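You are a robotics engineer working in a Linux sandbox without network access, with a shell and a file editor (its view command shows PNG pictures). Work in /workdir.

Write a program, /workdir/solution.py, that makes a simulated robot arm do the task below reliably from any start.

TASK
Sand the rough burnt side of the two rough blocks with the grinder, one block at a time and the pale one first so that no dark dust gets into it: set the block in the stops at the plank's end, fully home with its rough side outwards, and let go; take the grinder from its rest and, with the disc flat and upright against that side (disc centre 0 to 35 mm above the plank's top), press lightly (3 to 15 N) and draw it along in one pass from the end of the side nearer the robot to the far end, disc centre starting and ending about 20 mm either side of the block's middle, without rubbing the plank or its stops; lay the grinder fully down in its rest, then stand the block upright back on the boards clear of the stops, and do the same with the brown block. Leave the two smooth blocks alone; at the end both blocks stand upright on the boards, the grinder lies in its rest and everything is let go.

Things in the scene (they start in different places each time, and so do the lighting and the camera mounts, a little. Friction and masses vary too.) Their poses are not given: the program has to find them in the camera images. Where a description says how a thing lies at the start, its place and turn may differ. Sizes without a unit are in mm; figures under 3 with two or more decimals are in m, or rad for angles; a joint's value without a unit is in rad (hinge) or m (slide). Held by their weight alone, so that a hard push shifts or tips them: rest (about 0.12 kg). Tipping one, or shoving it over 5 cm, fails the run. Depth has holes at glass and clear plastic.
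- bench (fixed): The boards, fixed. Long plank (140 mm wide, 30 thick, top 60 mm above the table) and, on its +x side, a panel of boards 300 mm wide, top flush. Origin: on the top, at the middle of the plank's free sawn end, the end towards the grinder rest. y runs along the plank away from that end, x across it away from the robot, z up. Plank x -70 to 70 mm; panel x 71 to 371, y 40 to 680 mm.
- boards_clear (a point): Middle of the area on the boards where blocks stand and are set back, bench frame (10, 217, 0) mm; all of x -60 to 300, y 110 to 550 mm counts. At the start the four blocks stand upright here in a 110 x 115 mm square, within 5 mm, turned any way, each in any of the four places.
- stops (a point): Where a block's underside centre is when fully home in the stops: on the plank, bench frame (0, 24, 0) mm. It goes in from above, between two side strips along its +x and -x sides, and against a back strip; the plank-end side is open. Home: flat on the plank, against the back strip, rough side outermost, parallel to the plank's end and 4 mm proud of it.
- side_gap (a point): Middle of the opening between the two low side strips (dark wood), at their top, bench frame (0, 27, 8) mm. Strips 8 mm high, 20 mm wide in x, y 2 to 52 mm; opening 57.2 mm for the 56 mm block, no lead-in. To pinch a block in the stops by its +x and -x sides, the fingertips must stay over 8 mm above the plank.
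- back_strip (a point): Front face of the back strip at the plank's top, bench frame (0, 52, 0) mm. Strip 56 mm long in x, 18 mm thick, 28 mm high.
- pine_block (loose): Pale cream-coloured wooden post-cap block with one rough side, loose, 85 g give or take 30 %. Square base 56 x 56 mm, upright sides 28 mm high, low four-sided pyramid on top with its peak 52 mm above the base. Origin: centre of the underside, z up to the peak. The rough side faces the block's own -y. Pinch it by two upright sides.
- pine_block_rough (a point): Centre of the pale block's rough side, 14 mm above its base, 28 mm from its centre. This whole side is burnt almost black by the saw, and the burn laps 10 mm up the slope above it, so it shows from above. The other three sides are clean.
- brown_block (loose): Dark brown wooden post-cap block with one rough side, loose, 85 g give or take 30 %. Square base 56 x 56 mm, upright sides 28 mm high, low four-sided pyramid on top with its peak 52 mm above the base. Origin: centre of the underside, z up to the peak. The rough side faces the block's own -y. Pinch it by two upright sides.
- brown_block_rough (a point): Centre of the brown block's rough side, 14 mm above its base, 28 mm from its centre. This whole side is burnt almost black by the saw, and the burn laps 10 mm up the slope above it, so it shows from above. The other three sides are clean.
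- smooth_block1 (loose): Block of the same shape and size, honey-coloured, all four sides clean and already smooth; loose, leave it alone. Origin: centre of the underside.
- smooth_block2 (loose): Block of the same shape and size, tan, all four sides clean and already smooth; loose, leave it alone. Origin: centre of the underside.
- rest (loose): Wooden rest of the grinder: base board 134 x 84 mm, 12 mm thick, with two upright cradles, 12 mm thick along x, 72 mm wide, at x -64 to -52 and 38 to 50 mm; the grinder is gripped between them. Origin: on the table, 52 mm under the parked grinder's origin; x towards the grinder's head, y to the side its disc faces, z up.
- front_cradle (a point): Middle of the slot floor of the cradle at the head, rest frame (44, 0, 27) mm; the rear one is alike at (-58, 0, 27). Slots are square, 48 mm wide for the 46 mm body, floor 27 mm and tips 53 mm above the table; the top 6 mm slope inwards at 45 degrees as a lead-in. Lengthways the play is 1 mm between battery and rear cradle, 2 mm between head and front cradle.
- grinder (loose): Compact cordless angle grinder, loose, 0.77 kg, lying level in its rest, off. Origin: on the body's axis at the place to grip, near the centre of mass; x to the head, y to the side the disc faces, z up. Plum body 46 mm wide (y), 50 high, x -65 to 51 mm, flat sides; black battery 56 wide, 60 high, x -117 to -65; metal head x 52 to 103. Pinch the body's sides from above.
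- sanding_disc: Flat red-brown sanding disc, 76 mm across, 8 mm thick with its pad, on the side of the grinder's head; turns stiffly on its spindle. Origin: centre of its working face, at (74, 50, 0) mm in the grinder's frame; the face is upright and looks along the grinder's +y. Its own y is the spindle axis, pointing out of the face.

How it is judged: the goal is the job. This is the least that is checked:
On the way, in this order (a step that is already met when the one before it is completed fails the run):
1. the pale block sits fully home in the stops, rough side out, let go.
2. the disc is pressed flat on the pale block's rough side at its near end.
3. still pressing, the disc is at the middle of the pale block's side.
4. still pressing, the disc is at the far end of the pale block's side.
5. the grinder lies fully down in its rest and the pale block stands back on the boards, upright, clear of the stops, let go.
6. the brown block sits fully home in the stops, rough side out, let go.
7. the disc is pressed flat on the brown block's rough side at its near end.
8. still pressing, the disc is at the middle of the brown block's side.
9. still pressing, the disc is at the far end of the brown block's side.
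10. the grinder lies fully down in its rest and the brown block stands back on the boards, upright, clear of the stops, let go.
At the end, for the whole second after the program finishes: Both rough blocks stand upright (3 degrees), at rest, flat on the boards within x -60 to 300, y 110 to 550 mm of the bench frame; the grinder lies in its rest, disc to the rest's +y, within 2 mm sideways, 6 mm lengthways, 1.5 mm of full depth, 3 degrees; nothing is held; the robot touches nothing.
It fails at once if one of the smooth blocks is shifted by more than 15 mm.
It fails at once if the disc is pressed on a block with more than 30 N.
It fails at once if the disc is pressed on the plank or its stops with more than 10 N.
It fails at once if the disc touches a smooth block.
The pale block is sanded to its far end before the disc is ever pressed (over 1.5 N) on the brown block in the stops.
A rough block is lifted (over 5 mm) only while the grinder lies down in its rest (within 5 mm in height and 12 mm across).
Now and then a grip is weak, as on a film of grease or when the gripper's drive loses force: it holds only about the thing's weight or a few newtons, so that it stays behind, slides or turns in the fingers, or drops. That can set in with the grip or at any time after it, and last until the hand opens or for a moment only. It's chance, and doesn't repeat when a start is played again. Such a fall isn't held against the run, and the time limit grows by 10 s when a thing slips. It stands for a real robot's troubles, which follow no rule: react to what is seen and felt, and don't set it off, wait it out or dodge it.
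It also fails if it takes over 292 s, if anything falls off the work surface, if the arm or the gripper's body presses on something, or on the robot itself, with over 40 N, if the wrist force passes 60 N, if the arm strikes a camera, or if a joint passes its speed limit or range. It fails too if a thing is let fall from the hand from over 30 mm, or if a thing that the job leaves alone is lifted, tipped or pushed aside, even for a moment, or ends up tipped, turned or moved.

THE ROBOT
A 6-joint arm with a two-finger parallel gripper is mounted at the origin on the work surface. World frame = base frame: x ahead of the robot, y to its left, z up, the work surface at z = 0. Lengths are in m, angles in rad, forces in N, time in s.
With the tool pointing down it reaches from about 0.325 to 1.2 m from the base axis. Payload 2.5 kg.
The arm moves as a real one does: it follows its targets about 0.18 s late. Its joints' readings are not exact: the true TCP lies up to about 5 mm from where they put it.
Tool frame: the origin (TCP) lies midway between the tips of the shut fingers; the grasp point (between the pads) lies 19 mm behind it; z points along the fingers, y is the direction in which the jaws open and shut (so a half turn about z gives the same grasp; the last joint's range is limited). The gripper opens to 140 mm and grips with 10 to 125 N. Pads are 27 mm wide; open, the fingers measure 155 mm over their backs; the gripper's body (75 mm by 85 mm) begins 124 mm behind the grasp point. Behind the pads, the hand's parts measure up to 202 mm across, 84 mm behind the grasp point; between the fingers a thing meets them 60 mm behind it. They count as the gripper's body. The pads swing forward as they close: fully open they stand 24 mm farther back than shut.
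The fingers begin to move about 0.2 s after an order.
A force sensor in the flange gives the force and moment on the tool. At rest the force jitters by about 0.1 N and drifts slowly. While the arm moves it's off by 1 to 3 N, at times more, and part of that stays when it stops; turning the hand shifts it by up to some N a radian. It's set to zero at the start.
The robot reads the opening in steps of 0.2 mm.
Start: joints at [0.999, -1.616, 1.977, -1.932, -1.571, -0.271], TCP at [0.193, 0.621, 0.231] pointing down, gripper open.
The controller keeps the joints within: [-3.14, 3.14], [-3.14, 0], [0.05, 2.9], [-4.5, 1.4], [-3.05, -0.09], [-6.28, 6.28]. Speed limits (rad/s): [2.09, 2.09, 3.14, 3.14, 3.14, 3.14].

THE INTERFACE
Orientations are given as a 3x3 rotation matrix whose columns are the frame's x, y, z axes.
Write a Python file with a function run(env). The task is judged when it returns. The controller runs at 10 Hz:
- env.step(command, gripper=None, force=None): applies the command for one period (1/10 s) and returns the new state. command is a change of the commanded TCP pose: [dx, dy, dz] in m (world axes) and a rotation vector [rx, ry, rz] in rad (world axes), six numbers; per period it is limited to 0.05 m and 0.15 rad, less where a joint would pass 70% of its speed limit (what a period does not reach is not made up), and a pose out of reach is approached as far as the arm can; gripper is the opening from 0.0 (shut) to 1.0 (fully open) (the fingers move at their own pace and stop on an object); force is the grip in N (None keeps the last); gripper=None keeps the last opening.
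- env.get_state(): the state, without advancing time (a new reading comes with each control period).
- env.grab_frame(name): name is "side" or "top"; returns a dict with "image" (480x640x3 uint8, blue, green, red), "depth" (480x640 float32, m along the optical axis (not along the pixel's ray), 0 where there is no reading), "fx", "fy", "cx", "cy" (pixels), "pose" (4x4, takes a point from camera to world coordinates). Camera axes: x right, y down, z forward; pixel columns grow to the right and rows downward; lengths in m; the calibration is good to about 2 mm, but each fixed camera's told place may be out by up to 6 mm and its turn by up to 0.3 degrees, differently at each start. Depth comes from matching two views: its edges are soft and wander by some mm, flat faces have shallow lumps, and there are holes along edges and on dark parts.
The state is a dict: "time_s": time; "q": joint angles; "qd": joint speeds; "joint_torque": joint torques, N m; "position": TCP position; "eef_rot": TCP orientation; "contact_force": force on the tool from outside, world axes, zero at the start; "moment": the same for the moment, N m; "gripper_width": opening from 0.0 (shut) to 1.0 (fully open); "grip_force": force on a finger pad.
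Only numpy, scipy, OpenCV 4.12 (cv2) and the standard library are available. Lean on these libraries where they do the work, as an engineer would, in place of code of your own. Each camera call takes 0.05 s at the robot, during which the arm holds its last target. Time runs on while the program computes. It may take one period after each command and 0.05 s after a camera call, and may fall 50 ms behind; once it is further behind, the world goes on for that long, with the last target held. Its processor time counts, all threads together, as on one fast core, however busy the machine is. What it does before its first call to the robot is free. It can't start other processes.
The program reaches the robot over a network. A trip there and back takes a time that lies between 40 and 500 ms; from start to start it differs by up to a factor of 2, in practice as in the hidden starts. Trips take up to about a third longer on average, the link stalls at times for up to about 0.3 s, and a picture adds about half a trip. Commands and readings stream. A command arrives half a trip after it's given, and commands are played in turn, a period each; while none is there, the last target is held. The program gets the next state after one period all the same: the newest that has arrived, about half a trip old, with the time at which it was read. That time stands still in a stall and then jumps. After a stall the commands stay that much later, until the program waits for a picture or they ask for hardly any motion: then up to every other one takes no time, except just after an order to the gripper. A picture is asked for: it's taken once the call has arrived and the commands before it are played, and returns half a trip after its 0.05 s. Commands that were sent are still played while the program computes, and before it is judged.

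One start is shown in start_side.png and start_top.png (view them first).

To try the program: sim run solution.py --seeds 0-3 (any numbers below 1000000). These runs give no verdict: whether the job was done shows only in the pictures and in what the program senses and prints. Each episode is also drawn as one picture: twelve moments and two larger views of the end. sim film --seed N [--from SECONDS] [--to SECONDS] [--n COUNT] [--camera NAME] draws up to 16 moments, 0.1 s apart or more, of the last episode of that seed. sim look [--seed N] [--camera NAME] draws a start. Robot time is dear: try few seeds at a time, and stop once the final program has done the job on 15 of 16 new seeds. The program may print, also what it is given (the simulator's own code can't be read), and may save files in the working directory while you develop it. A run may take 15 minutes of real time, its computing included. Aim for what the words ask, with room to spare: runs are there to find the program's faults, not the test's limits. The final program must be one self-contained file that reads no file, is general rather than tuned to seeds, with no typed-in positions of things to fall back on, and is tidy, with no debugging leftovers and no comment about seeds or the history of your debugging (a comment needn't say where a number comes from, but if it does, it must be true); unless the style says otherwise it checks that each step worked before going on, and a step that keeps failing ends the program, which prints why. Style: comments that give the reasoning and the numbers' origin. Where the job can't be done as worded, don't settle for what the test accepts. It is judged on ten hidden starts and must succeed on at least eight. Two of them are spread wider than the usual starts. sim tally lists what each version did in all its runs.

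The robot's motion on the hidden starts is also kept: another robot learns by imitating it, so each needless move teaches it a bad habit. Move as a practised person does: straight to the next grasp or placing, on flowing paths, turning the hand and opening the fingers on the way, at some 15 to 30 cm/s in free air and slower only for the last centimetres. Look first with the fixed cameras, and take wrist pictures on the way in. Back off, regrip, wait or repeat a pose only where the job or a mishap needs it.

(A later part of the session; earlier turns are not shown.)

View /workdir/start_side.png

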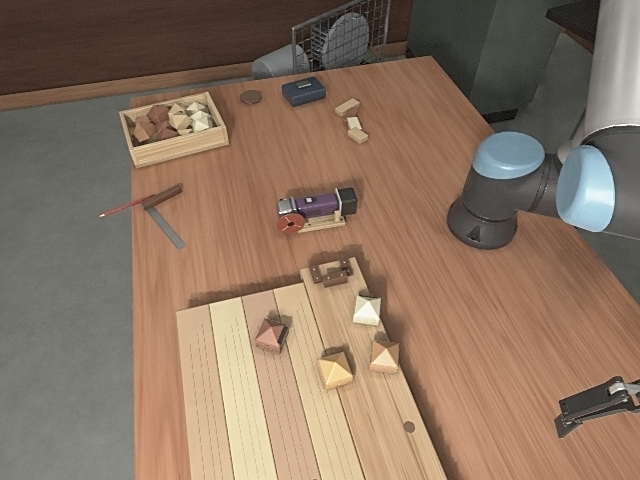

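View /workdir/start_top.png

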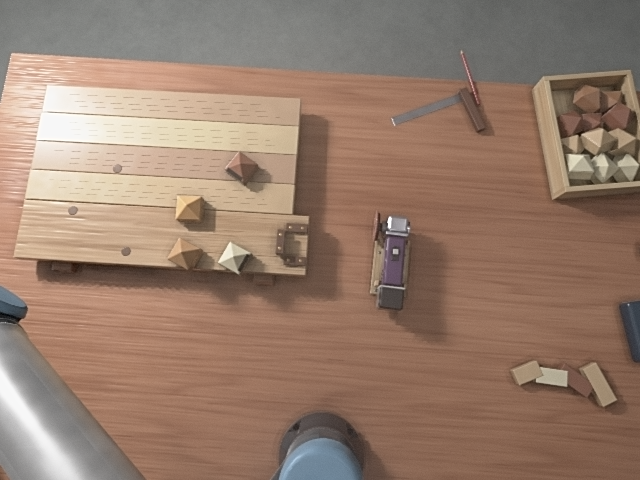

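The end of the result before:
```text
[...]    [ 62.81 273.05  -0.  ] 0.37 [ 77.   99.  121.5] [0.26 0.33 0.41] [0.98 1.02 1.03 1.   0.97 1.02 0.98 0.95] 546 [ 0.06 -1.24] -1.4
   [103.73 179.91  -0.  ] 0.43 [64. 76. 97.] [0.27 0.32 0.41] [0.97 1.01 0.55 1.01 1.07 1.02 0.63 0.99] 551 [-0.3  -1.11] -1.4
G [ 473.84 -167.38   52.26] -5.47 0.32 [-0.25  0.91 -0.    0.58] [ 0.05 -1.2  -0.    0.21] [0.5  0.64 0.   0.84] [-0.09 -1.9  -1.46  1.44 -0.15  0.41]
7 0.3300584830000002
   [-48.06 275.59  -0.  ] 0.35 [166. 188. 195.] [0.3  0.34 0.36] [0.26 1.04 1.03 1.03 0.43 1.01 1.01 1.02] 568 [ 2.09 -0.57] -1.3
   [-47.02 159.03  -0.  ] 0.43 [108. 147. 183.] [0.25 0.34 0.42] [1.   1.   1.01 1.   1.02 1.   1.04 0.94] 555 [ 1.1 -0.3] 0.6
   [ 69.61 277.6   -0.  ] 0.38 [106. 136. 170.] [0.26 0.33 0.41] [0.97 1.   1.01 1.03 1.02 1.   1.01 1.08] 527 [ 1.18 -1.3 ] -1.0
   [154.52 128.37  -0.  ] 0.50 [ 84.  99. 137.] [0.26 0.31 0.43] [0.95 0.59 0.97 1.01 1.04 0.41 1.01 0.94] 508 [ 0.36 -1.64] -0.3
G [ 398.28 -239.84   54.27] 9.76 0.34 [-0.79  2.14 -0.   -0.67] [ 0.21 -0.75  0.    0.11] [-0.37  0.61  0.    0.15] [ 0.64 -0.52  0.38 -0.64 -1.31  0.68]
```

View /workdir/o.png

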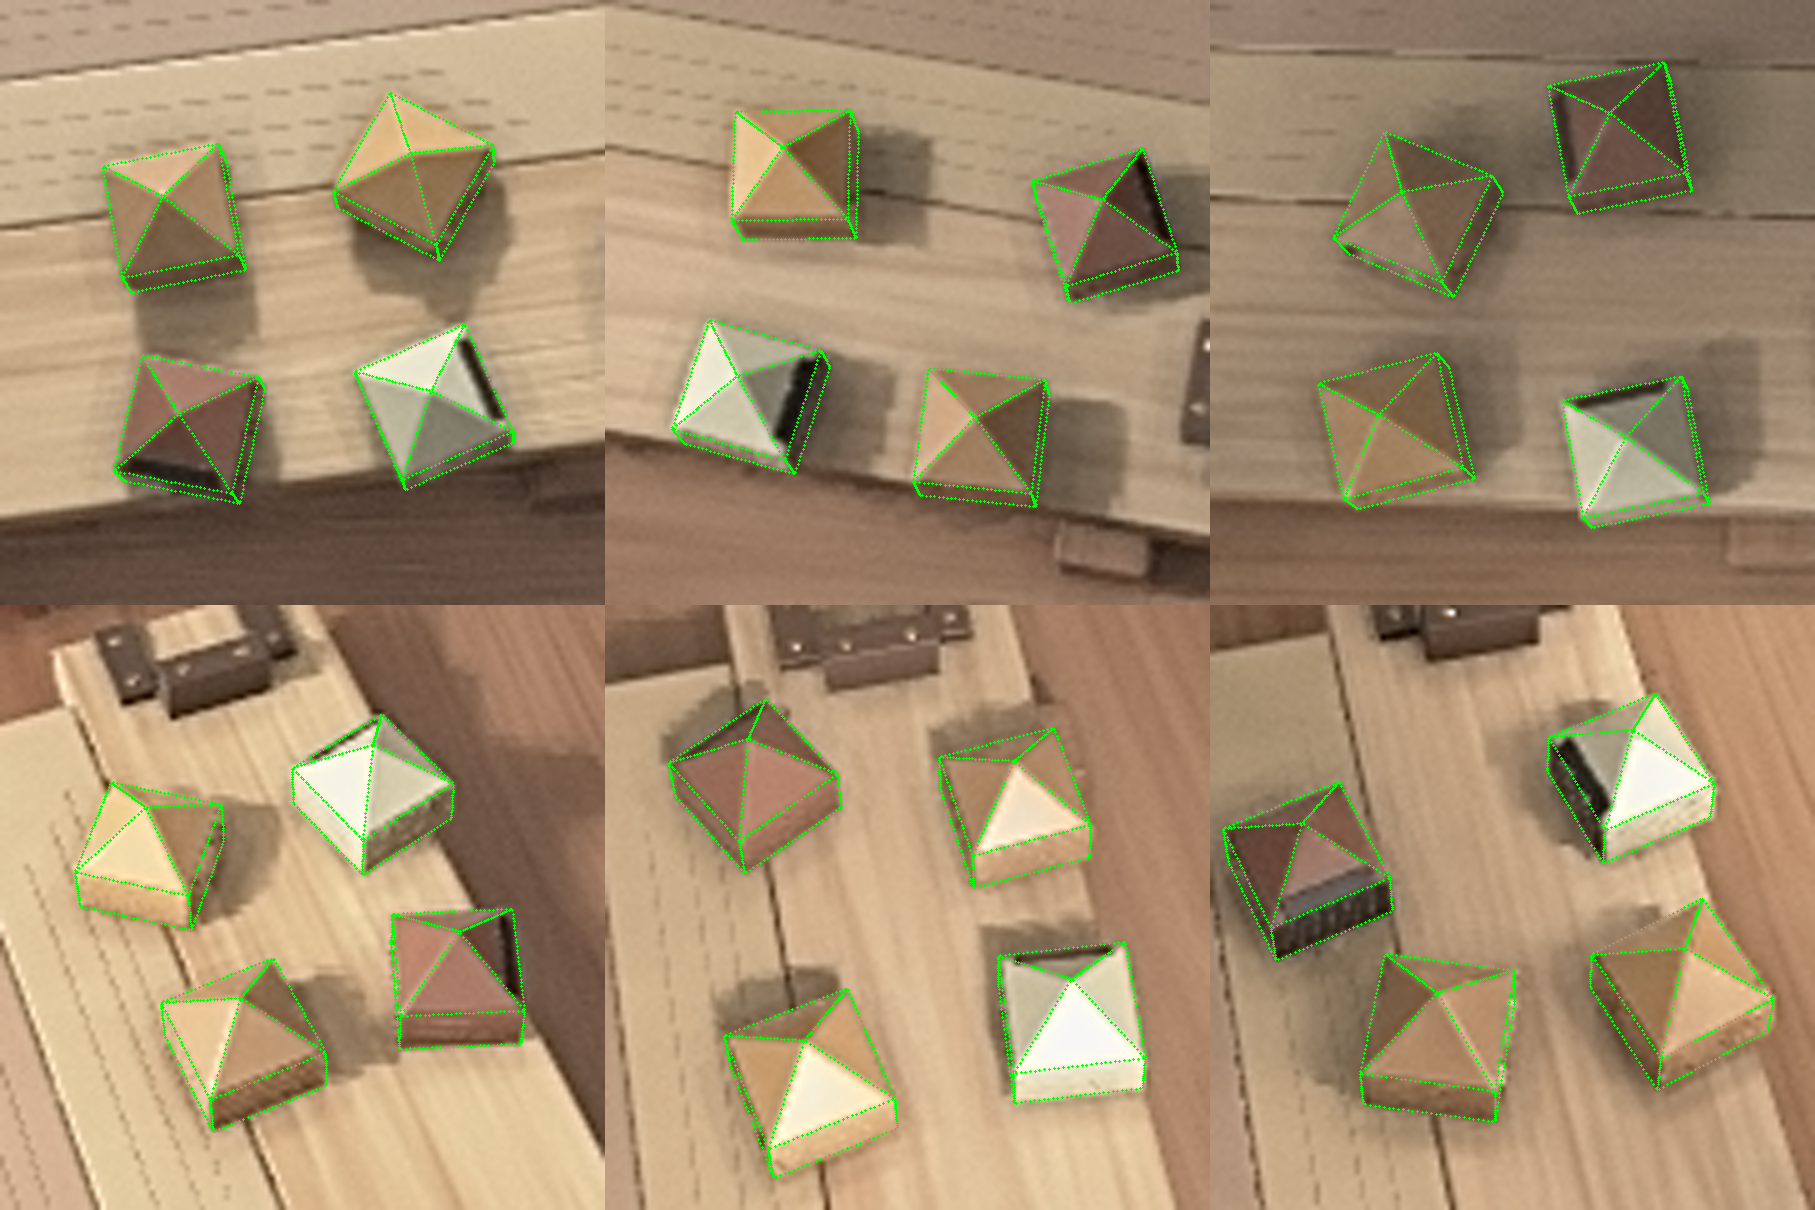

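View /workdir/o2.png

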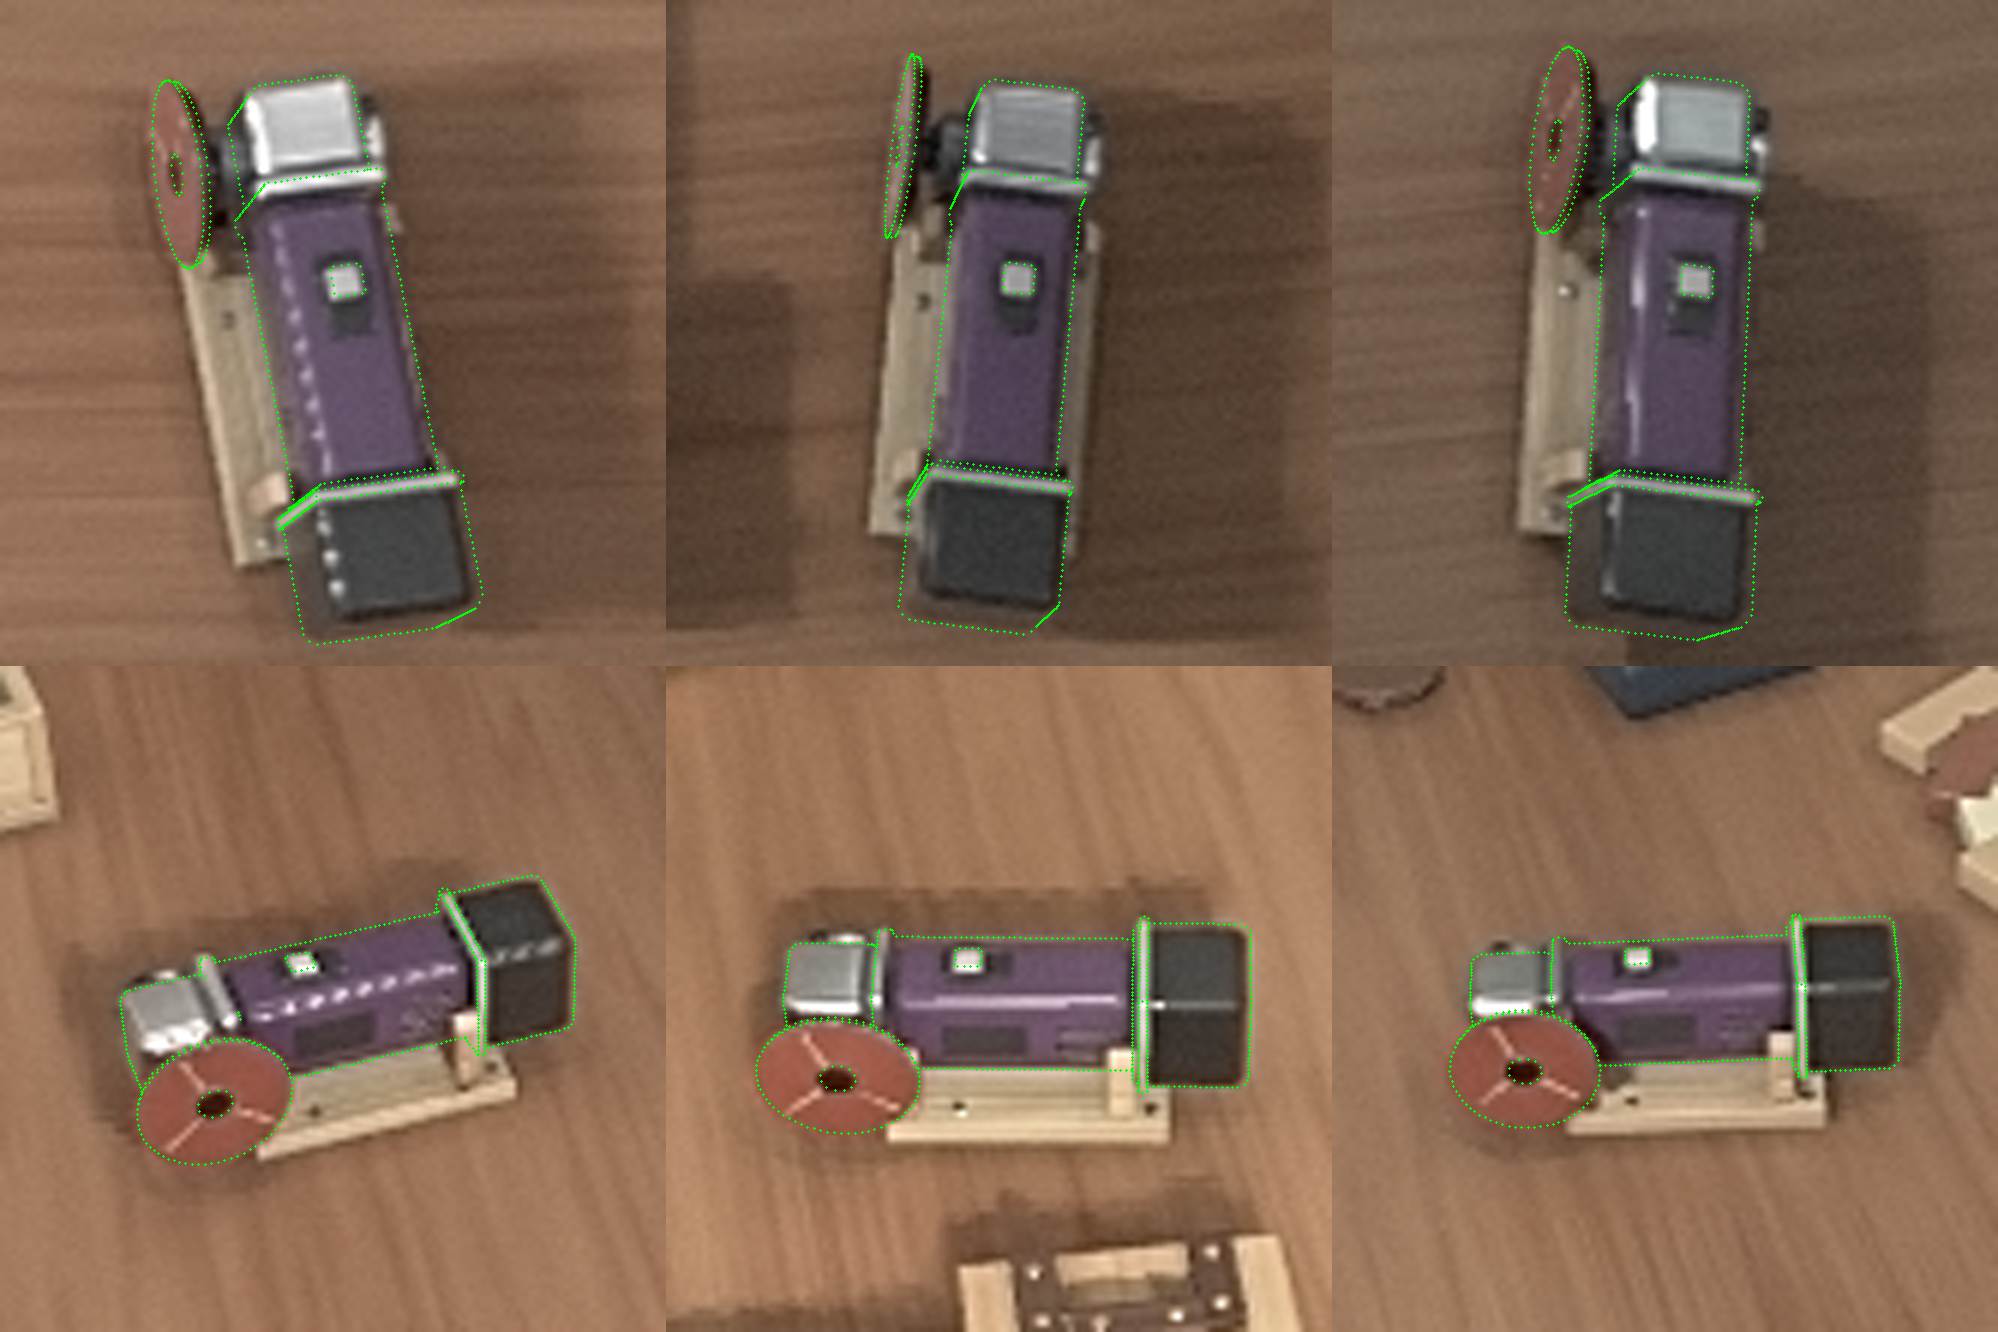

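```bash
cd /workdir; cat > p_arm.py <<'E'
TOOL_TO_HAND = np.diag([1.0, -1.0, -1.0])
PERIOD = 0.1
STROKE = 140 * MM


def path_through(points, rounding):
    out = [points[0][None]]
    for i, corner in enumerate(points[1:-1], 1):
        ends = []
        for j in (i - 1, i + 1):
            leg = points[j] - corner
            share = 0.95 if j in (0, len(points) - 1) else 0.5
            level = np.linalg.norm(leg[:2]) > abs(leg[2])
            r = rounding * (1.6 if level else 1)
            ends.append(corner + leg * min(share, r / max(np.linalg.norm(leg), 1e-9)))
        u = np.linspace(0, 1, 20)[:, None]
        out.append((1 - u) ** 2 * ends[0] + 2 * u * (1 - u) * corner + u ** 2 * ends[1])
    out = np.vstack(out + [points[-1][None]])
    s = np.r_[0, np.cumsum(np.linalg.norm(np.diff(out, axis=0), axis=1) + 1e-7)]
    even = np.linspace(0, s[-1], max(20, int(s[-1] / MM)))
    return even, np.column_stack([np.interp(even, s, c) for c in out.T])


class Arm:
    def __init__(self, env):
        self.env = env
        self.state = env.get_state()
        self.target = self.hand()
        self.order = {}

    def hand(self):
        T = pose(self.state["position"])
        T[:3, :3] = self.state["eef_rot"] @ TOOL_TO_HAND
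        return T

    @property
    def force(self):
        return np.array(self.state["contact_force"])

    @property
    def width(self):
        return self.state["gripper_width"] * STROKE

    def fingers(self, width, force=None):
        self.order = {"gripper": width / STROKE, "force": force}

    def step(self, T=None):
        T = self.target if T is None else T
        turn = Rotation.from_matrix(T[:3, :3] @ self.target[:3, :3].T).as_rotvec()
        self.state = self.env.step(np.r_[T[:3, 3] - self.target[:3, 3], turn], **self.order)
        self.target, self.order = T, {}

    def hold(self, periods):
        for _ in range(periods):
            self.step()

    def plan(self, goal, via=(), speed=0.28, rounding=25 * MM, gentle=(0, 0.04), turn=None, straight=(0, 0)):
        start = self.target
        s, p = path_through([start[:3, 3], *via, goal[:3, 3]], rounding)
        ds = s[1]
        if turn is None:
            turn = Rotation.from_matrix(goal[:3, :3] @ start[:3, :3].T).as_rotvec()
        a, b = min(straight[0], 0.4 * s[-1]), s[-1] - min(straight[1], 0.4 * s[-1])
        u = np.clip((s - a) / (b - a), 0, 1)
        share = u * u * (3 - 2 * u)
        bend = np.linalg.norm(np.gradient(np.gradient(p, ds, axis=0), ds, axis=0), axis=1)
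        v = np.minimum(speed, np.sqrt(1.0 / (bend + 1e-6)))
        v = np.minimum(v, 1.4 / (np.linalg.norm(turn) * np.gradient(share, ds) + 1e-9))
        v[s > s[-1] - gentle[0]] = np.minimum(v, gentle[1])[s > s[-1] - gentle[0]]
        v[[0, -1]] = 0
        v = np.sqrt((v ** 2 + 2 * 0.7 * abs(s[:, None] - s)).min(1))
        t = np.r_[0, np.cumsum(2 * ds / (v[1:] + v[:-1]))]
        ticks = np.linspace(0, t[-1], int(np.ceil(t[-1] / PERIOD)) + 1)[1:]
        poses = []
        for tick in ticks:
            T = pose([np.interp(tick, t, c) for c in p.T], rotvec=turn * np.interp(tick, t, share))
            T[:3, :3] = T[:3, :3] @ start[:3, :3]
            poses.append(T)
        return poses

    def move(self, goal, via=(), **kw):
        for T in self.plan(goal, via, **kw):
            self.step(T)
E
cat > rec.py <<'E'
import pickle,time,os
class Rec:
    def __init__(s,env): s.env=env; s.log=[]; s.frames=[]; s.marks=[]
    def get_state(s): return s.env.get_state()
    def step(s,c,gripper=None,force=None):
        st=s.env.step(c,gripper=gripper,force=force); s.log.append((np.array(c),gripper,force,st)); return st
    def grab_frame(s,n):
        f=s.env.grab_frame(n); s.frames.append((n,len(s.log),s.env.get_state(),f)); return f
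    def save(s,extra=None):
        name='/workdir/data/r_%d.pkl'%(time.time_ns()//1000%10**10)
        pickle.dump((s.log,s.frames,s.marks,extra),open(name,'wb')); print('LOG',name)
E
cat > e1.py <<'E'
def run(env):
    env=Rec(env)
    try: job(env)
    finally: env.save()
def job(env):
    arm=Arm(env)
    def mark(t): env.marks.append((len(env.log),t))
    def look(): return [View([env.grab_frame(n)]) for n in ('top','side')]
    V=look(); B=calibrate(V); bl=find_blocks(V,B)
    T,sc,c,d,n=max(bl,key=lambda b:b[2][0]/b[2].sum())
    T=T@pose(yaw=d.sum(1).argmin()*np.pi/2)
    p,c=V[0].cloud(); p=p[plum(c)&(p[:,2]>.06)&(p[:,2]<.1)]
    m=p.mean(0); d=np.linalg.svd(p[:,:2]-m[:2],full_matrices=False)[2][0]; d*=np.sign(d[0])
    G=pose((m[0],m[1],.052),np.arctan2(d[1],d[0]))@pose((.007,0,0))
    G=search(GRINDER,[G@pose(yaw=a*DEG) for a in (-3,0,3)],V,.012)
    G,s=fit(GRINDER,G,V,free(10,0,0,4))
    def near(H): return min([H,H@pose(yaw=np.pi)],key=lambda h:abs(yaw_of(inv(arm.target)@h)))
    def up(T,h): return T[:3,3]+UP*h*MM
    H=near(T@pose((0,0,.012),np.pi/2))
    mark('approach'); arm.fingers(.082,40)
    arm.move(H,[up(H,90)],gentle=(.015,.05),straight=(0,.07)); arm.hold(3)
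    mark('close'); arm.fingers(0,40); arm.hold(14)
    grip=inv(T)@H
    at=lambda x,y,z:B@pose((x*MM,(24+y)*MM,z*MM))@grip
    mark('carry'); arm.move(at(0,-9,13),[up(H,72),up(at(0,-9,13),55)],straight=(.06,.03)); arm.hold(8)
    W=look()
    for w,v in zip(W,V): w.T=v.T
    S=B@pose((0,.015,.013)); S=search(BLOCK,[S],W[1:],.012,.0015); S,sc=fit(BLOCK,S,W[1:],free(5,.3,.1,.3),(2,1.5,1.5),.02)
    e=(inv(B)@S)[:3,3]*1e3-(0,15,13); print('err',e,sc)
    ex,ey=e[:2]
    mark('onstrip'); arm.move(at(3-ex,-4-ey,11)); arm.hold(8)
    z=11
    f0=arm.force
    while z>4 and arm.force[2]-f0[2]<6: z-=.25; arm.step(at(3-ex,-4-ey,z))
    arm.hold(8); mark('slide'); 
    x=3
    while x>-0.1: x-=.2; arm.step(at(x-ex,-4-ey,z))
    arm.hold(8); mark('down'); f0=arm.force
    while z>1.5 and arm.force[2]-f0[2]<8: z-=.5; arm.step(at(x-ex,-4-ey,z))
    arm.hold(8); mark('back'); f0=arm.force; y=-4
    while y<5 and np.linalg.norm(arm.force-f0)<4: y+=.3; arm.step(at(x-ex,y-ey,z))
    arm.hold(8); print('xyz',x,y,z)
    mark('unpush');arm.move(at(x-ex,y-ey-1,z)); arm.hold(6)
    mark('open'); arm.fingers(.082); arm.hold(10)
    off=pose(-B[:3,:3]@np.array([ex,ey,0])*MM)
    H=near(off@G@pose((0,0,-.014)))
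    mark('togrinder'); arm.move(H,[up(arm.target,75),up(H,100)],gentle=(.015,.05),straight=(.05,.07)); arm.hold(6)
    mark('close'); arm.fingers(0,100); arm.hold(14); look()
    grip=inv(off@G)@H
    at=lambda x,y,z:off@B@pose(((x-74)*MM,(-54+y)*MM,z*MM))@grip
    mark('carry'); arm.move(at(-20,-8,24),[up(H,55),up(at(-20,-14,24),15)],straight=(.04,.02),rounding=.015); arm.hold(8); look()
    mark('press'); f0=arm.force; y=-8
    while y<5 and np.linalg.norm(arm.force-f0)<3.5: y+=.3; arm.step(at(-20,y,24))
    arm.hold(10); print('y',y); mark('draw')
    arm.move(at(20,y,24),speed=.02); arm.hold(8); look()
    mark('return'); arm.move(pose((0,0,.04))@H,[at(20,y-25,28)[:3,3]],rounding=.015); arm.hold(6); look()
    mark('lower');arm.move(H,speed=.03); arm.hold(8)
    mark('open'); arm.fingers(.082); arm.hold(10); arm.move(pose((0,0,.1))@H); arm.hold(3); look()
E
cat p_see.py p_arm.py rec.py e1.py > exp.py; sim run exp.py --seeds 0
cat > show.py <<'E'
import pickle,sys,numpy as np
np.set_printoptions(precision=2,suppress=True,linewidth=200,floatmode='fixed',sign=' ')
log,fr,marks,_=pickle.load(open(sys.argv[1],'rb'))
a,b=(float(sys.argv[2]),float(sys.argv[3])) if len(sys.argv)>2 else (0,999)
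every=int(sys.argv[4]) if len(sys.argv)>4 else 1
p=log[0][3]['position'].copy()
for i,(c,g,f,s) in enumerate(log):
    p=p+c[:3]
    if not a<=s['time_s']<=b: continue
    for k,t in marks:
        if k==i: print('--',t)
    if i%every==0: print('%.2f'%s['time_s'],'%.1f %.1f %.1f'%tuple(p*1e3),'e %.2f %.2f %.2f'%tuple((s['position']-p)*1e3),'F %.1f %.1f %.1f'%tuple(s['contact_force']),'M %.2f %.2f %.2f'%tuple(s['moment']),'w %.1f %.0f'%(s['gripper_width']*140,s['grip_force']),'' if g is None else 'G')
E
```

```text
seed 0: ran (42.25 s, 0.38 s of it while the program computed)
  peaks (forces smoothed over 0.04 s; joint_speed as a share of its limit): {'wrist_N': 42.16, 'joint_speed': 0.58}
  printed:
    err [-0.33943948 -3.15091361  0.06925203] 0.47804944357478046
    xyz -0.2000000000000004 -2.500000000000001 5.5
    y 0.09999999999999665
    LOG /workdir/data/r_6849191907.pkl
seed 0 drawn, picture: /workdir/pics/film_9_0.png
1 run
```

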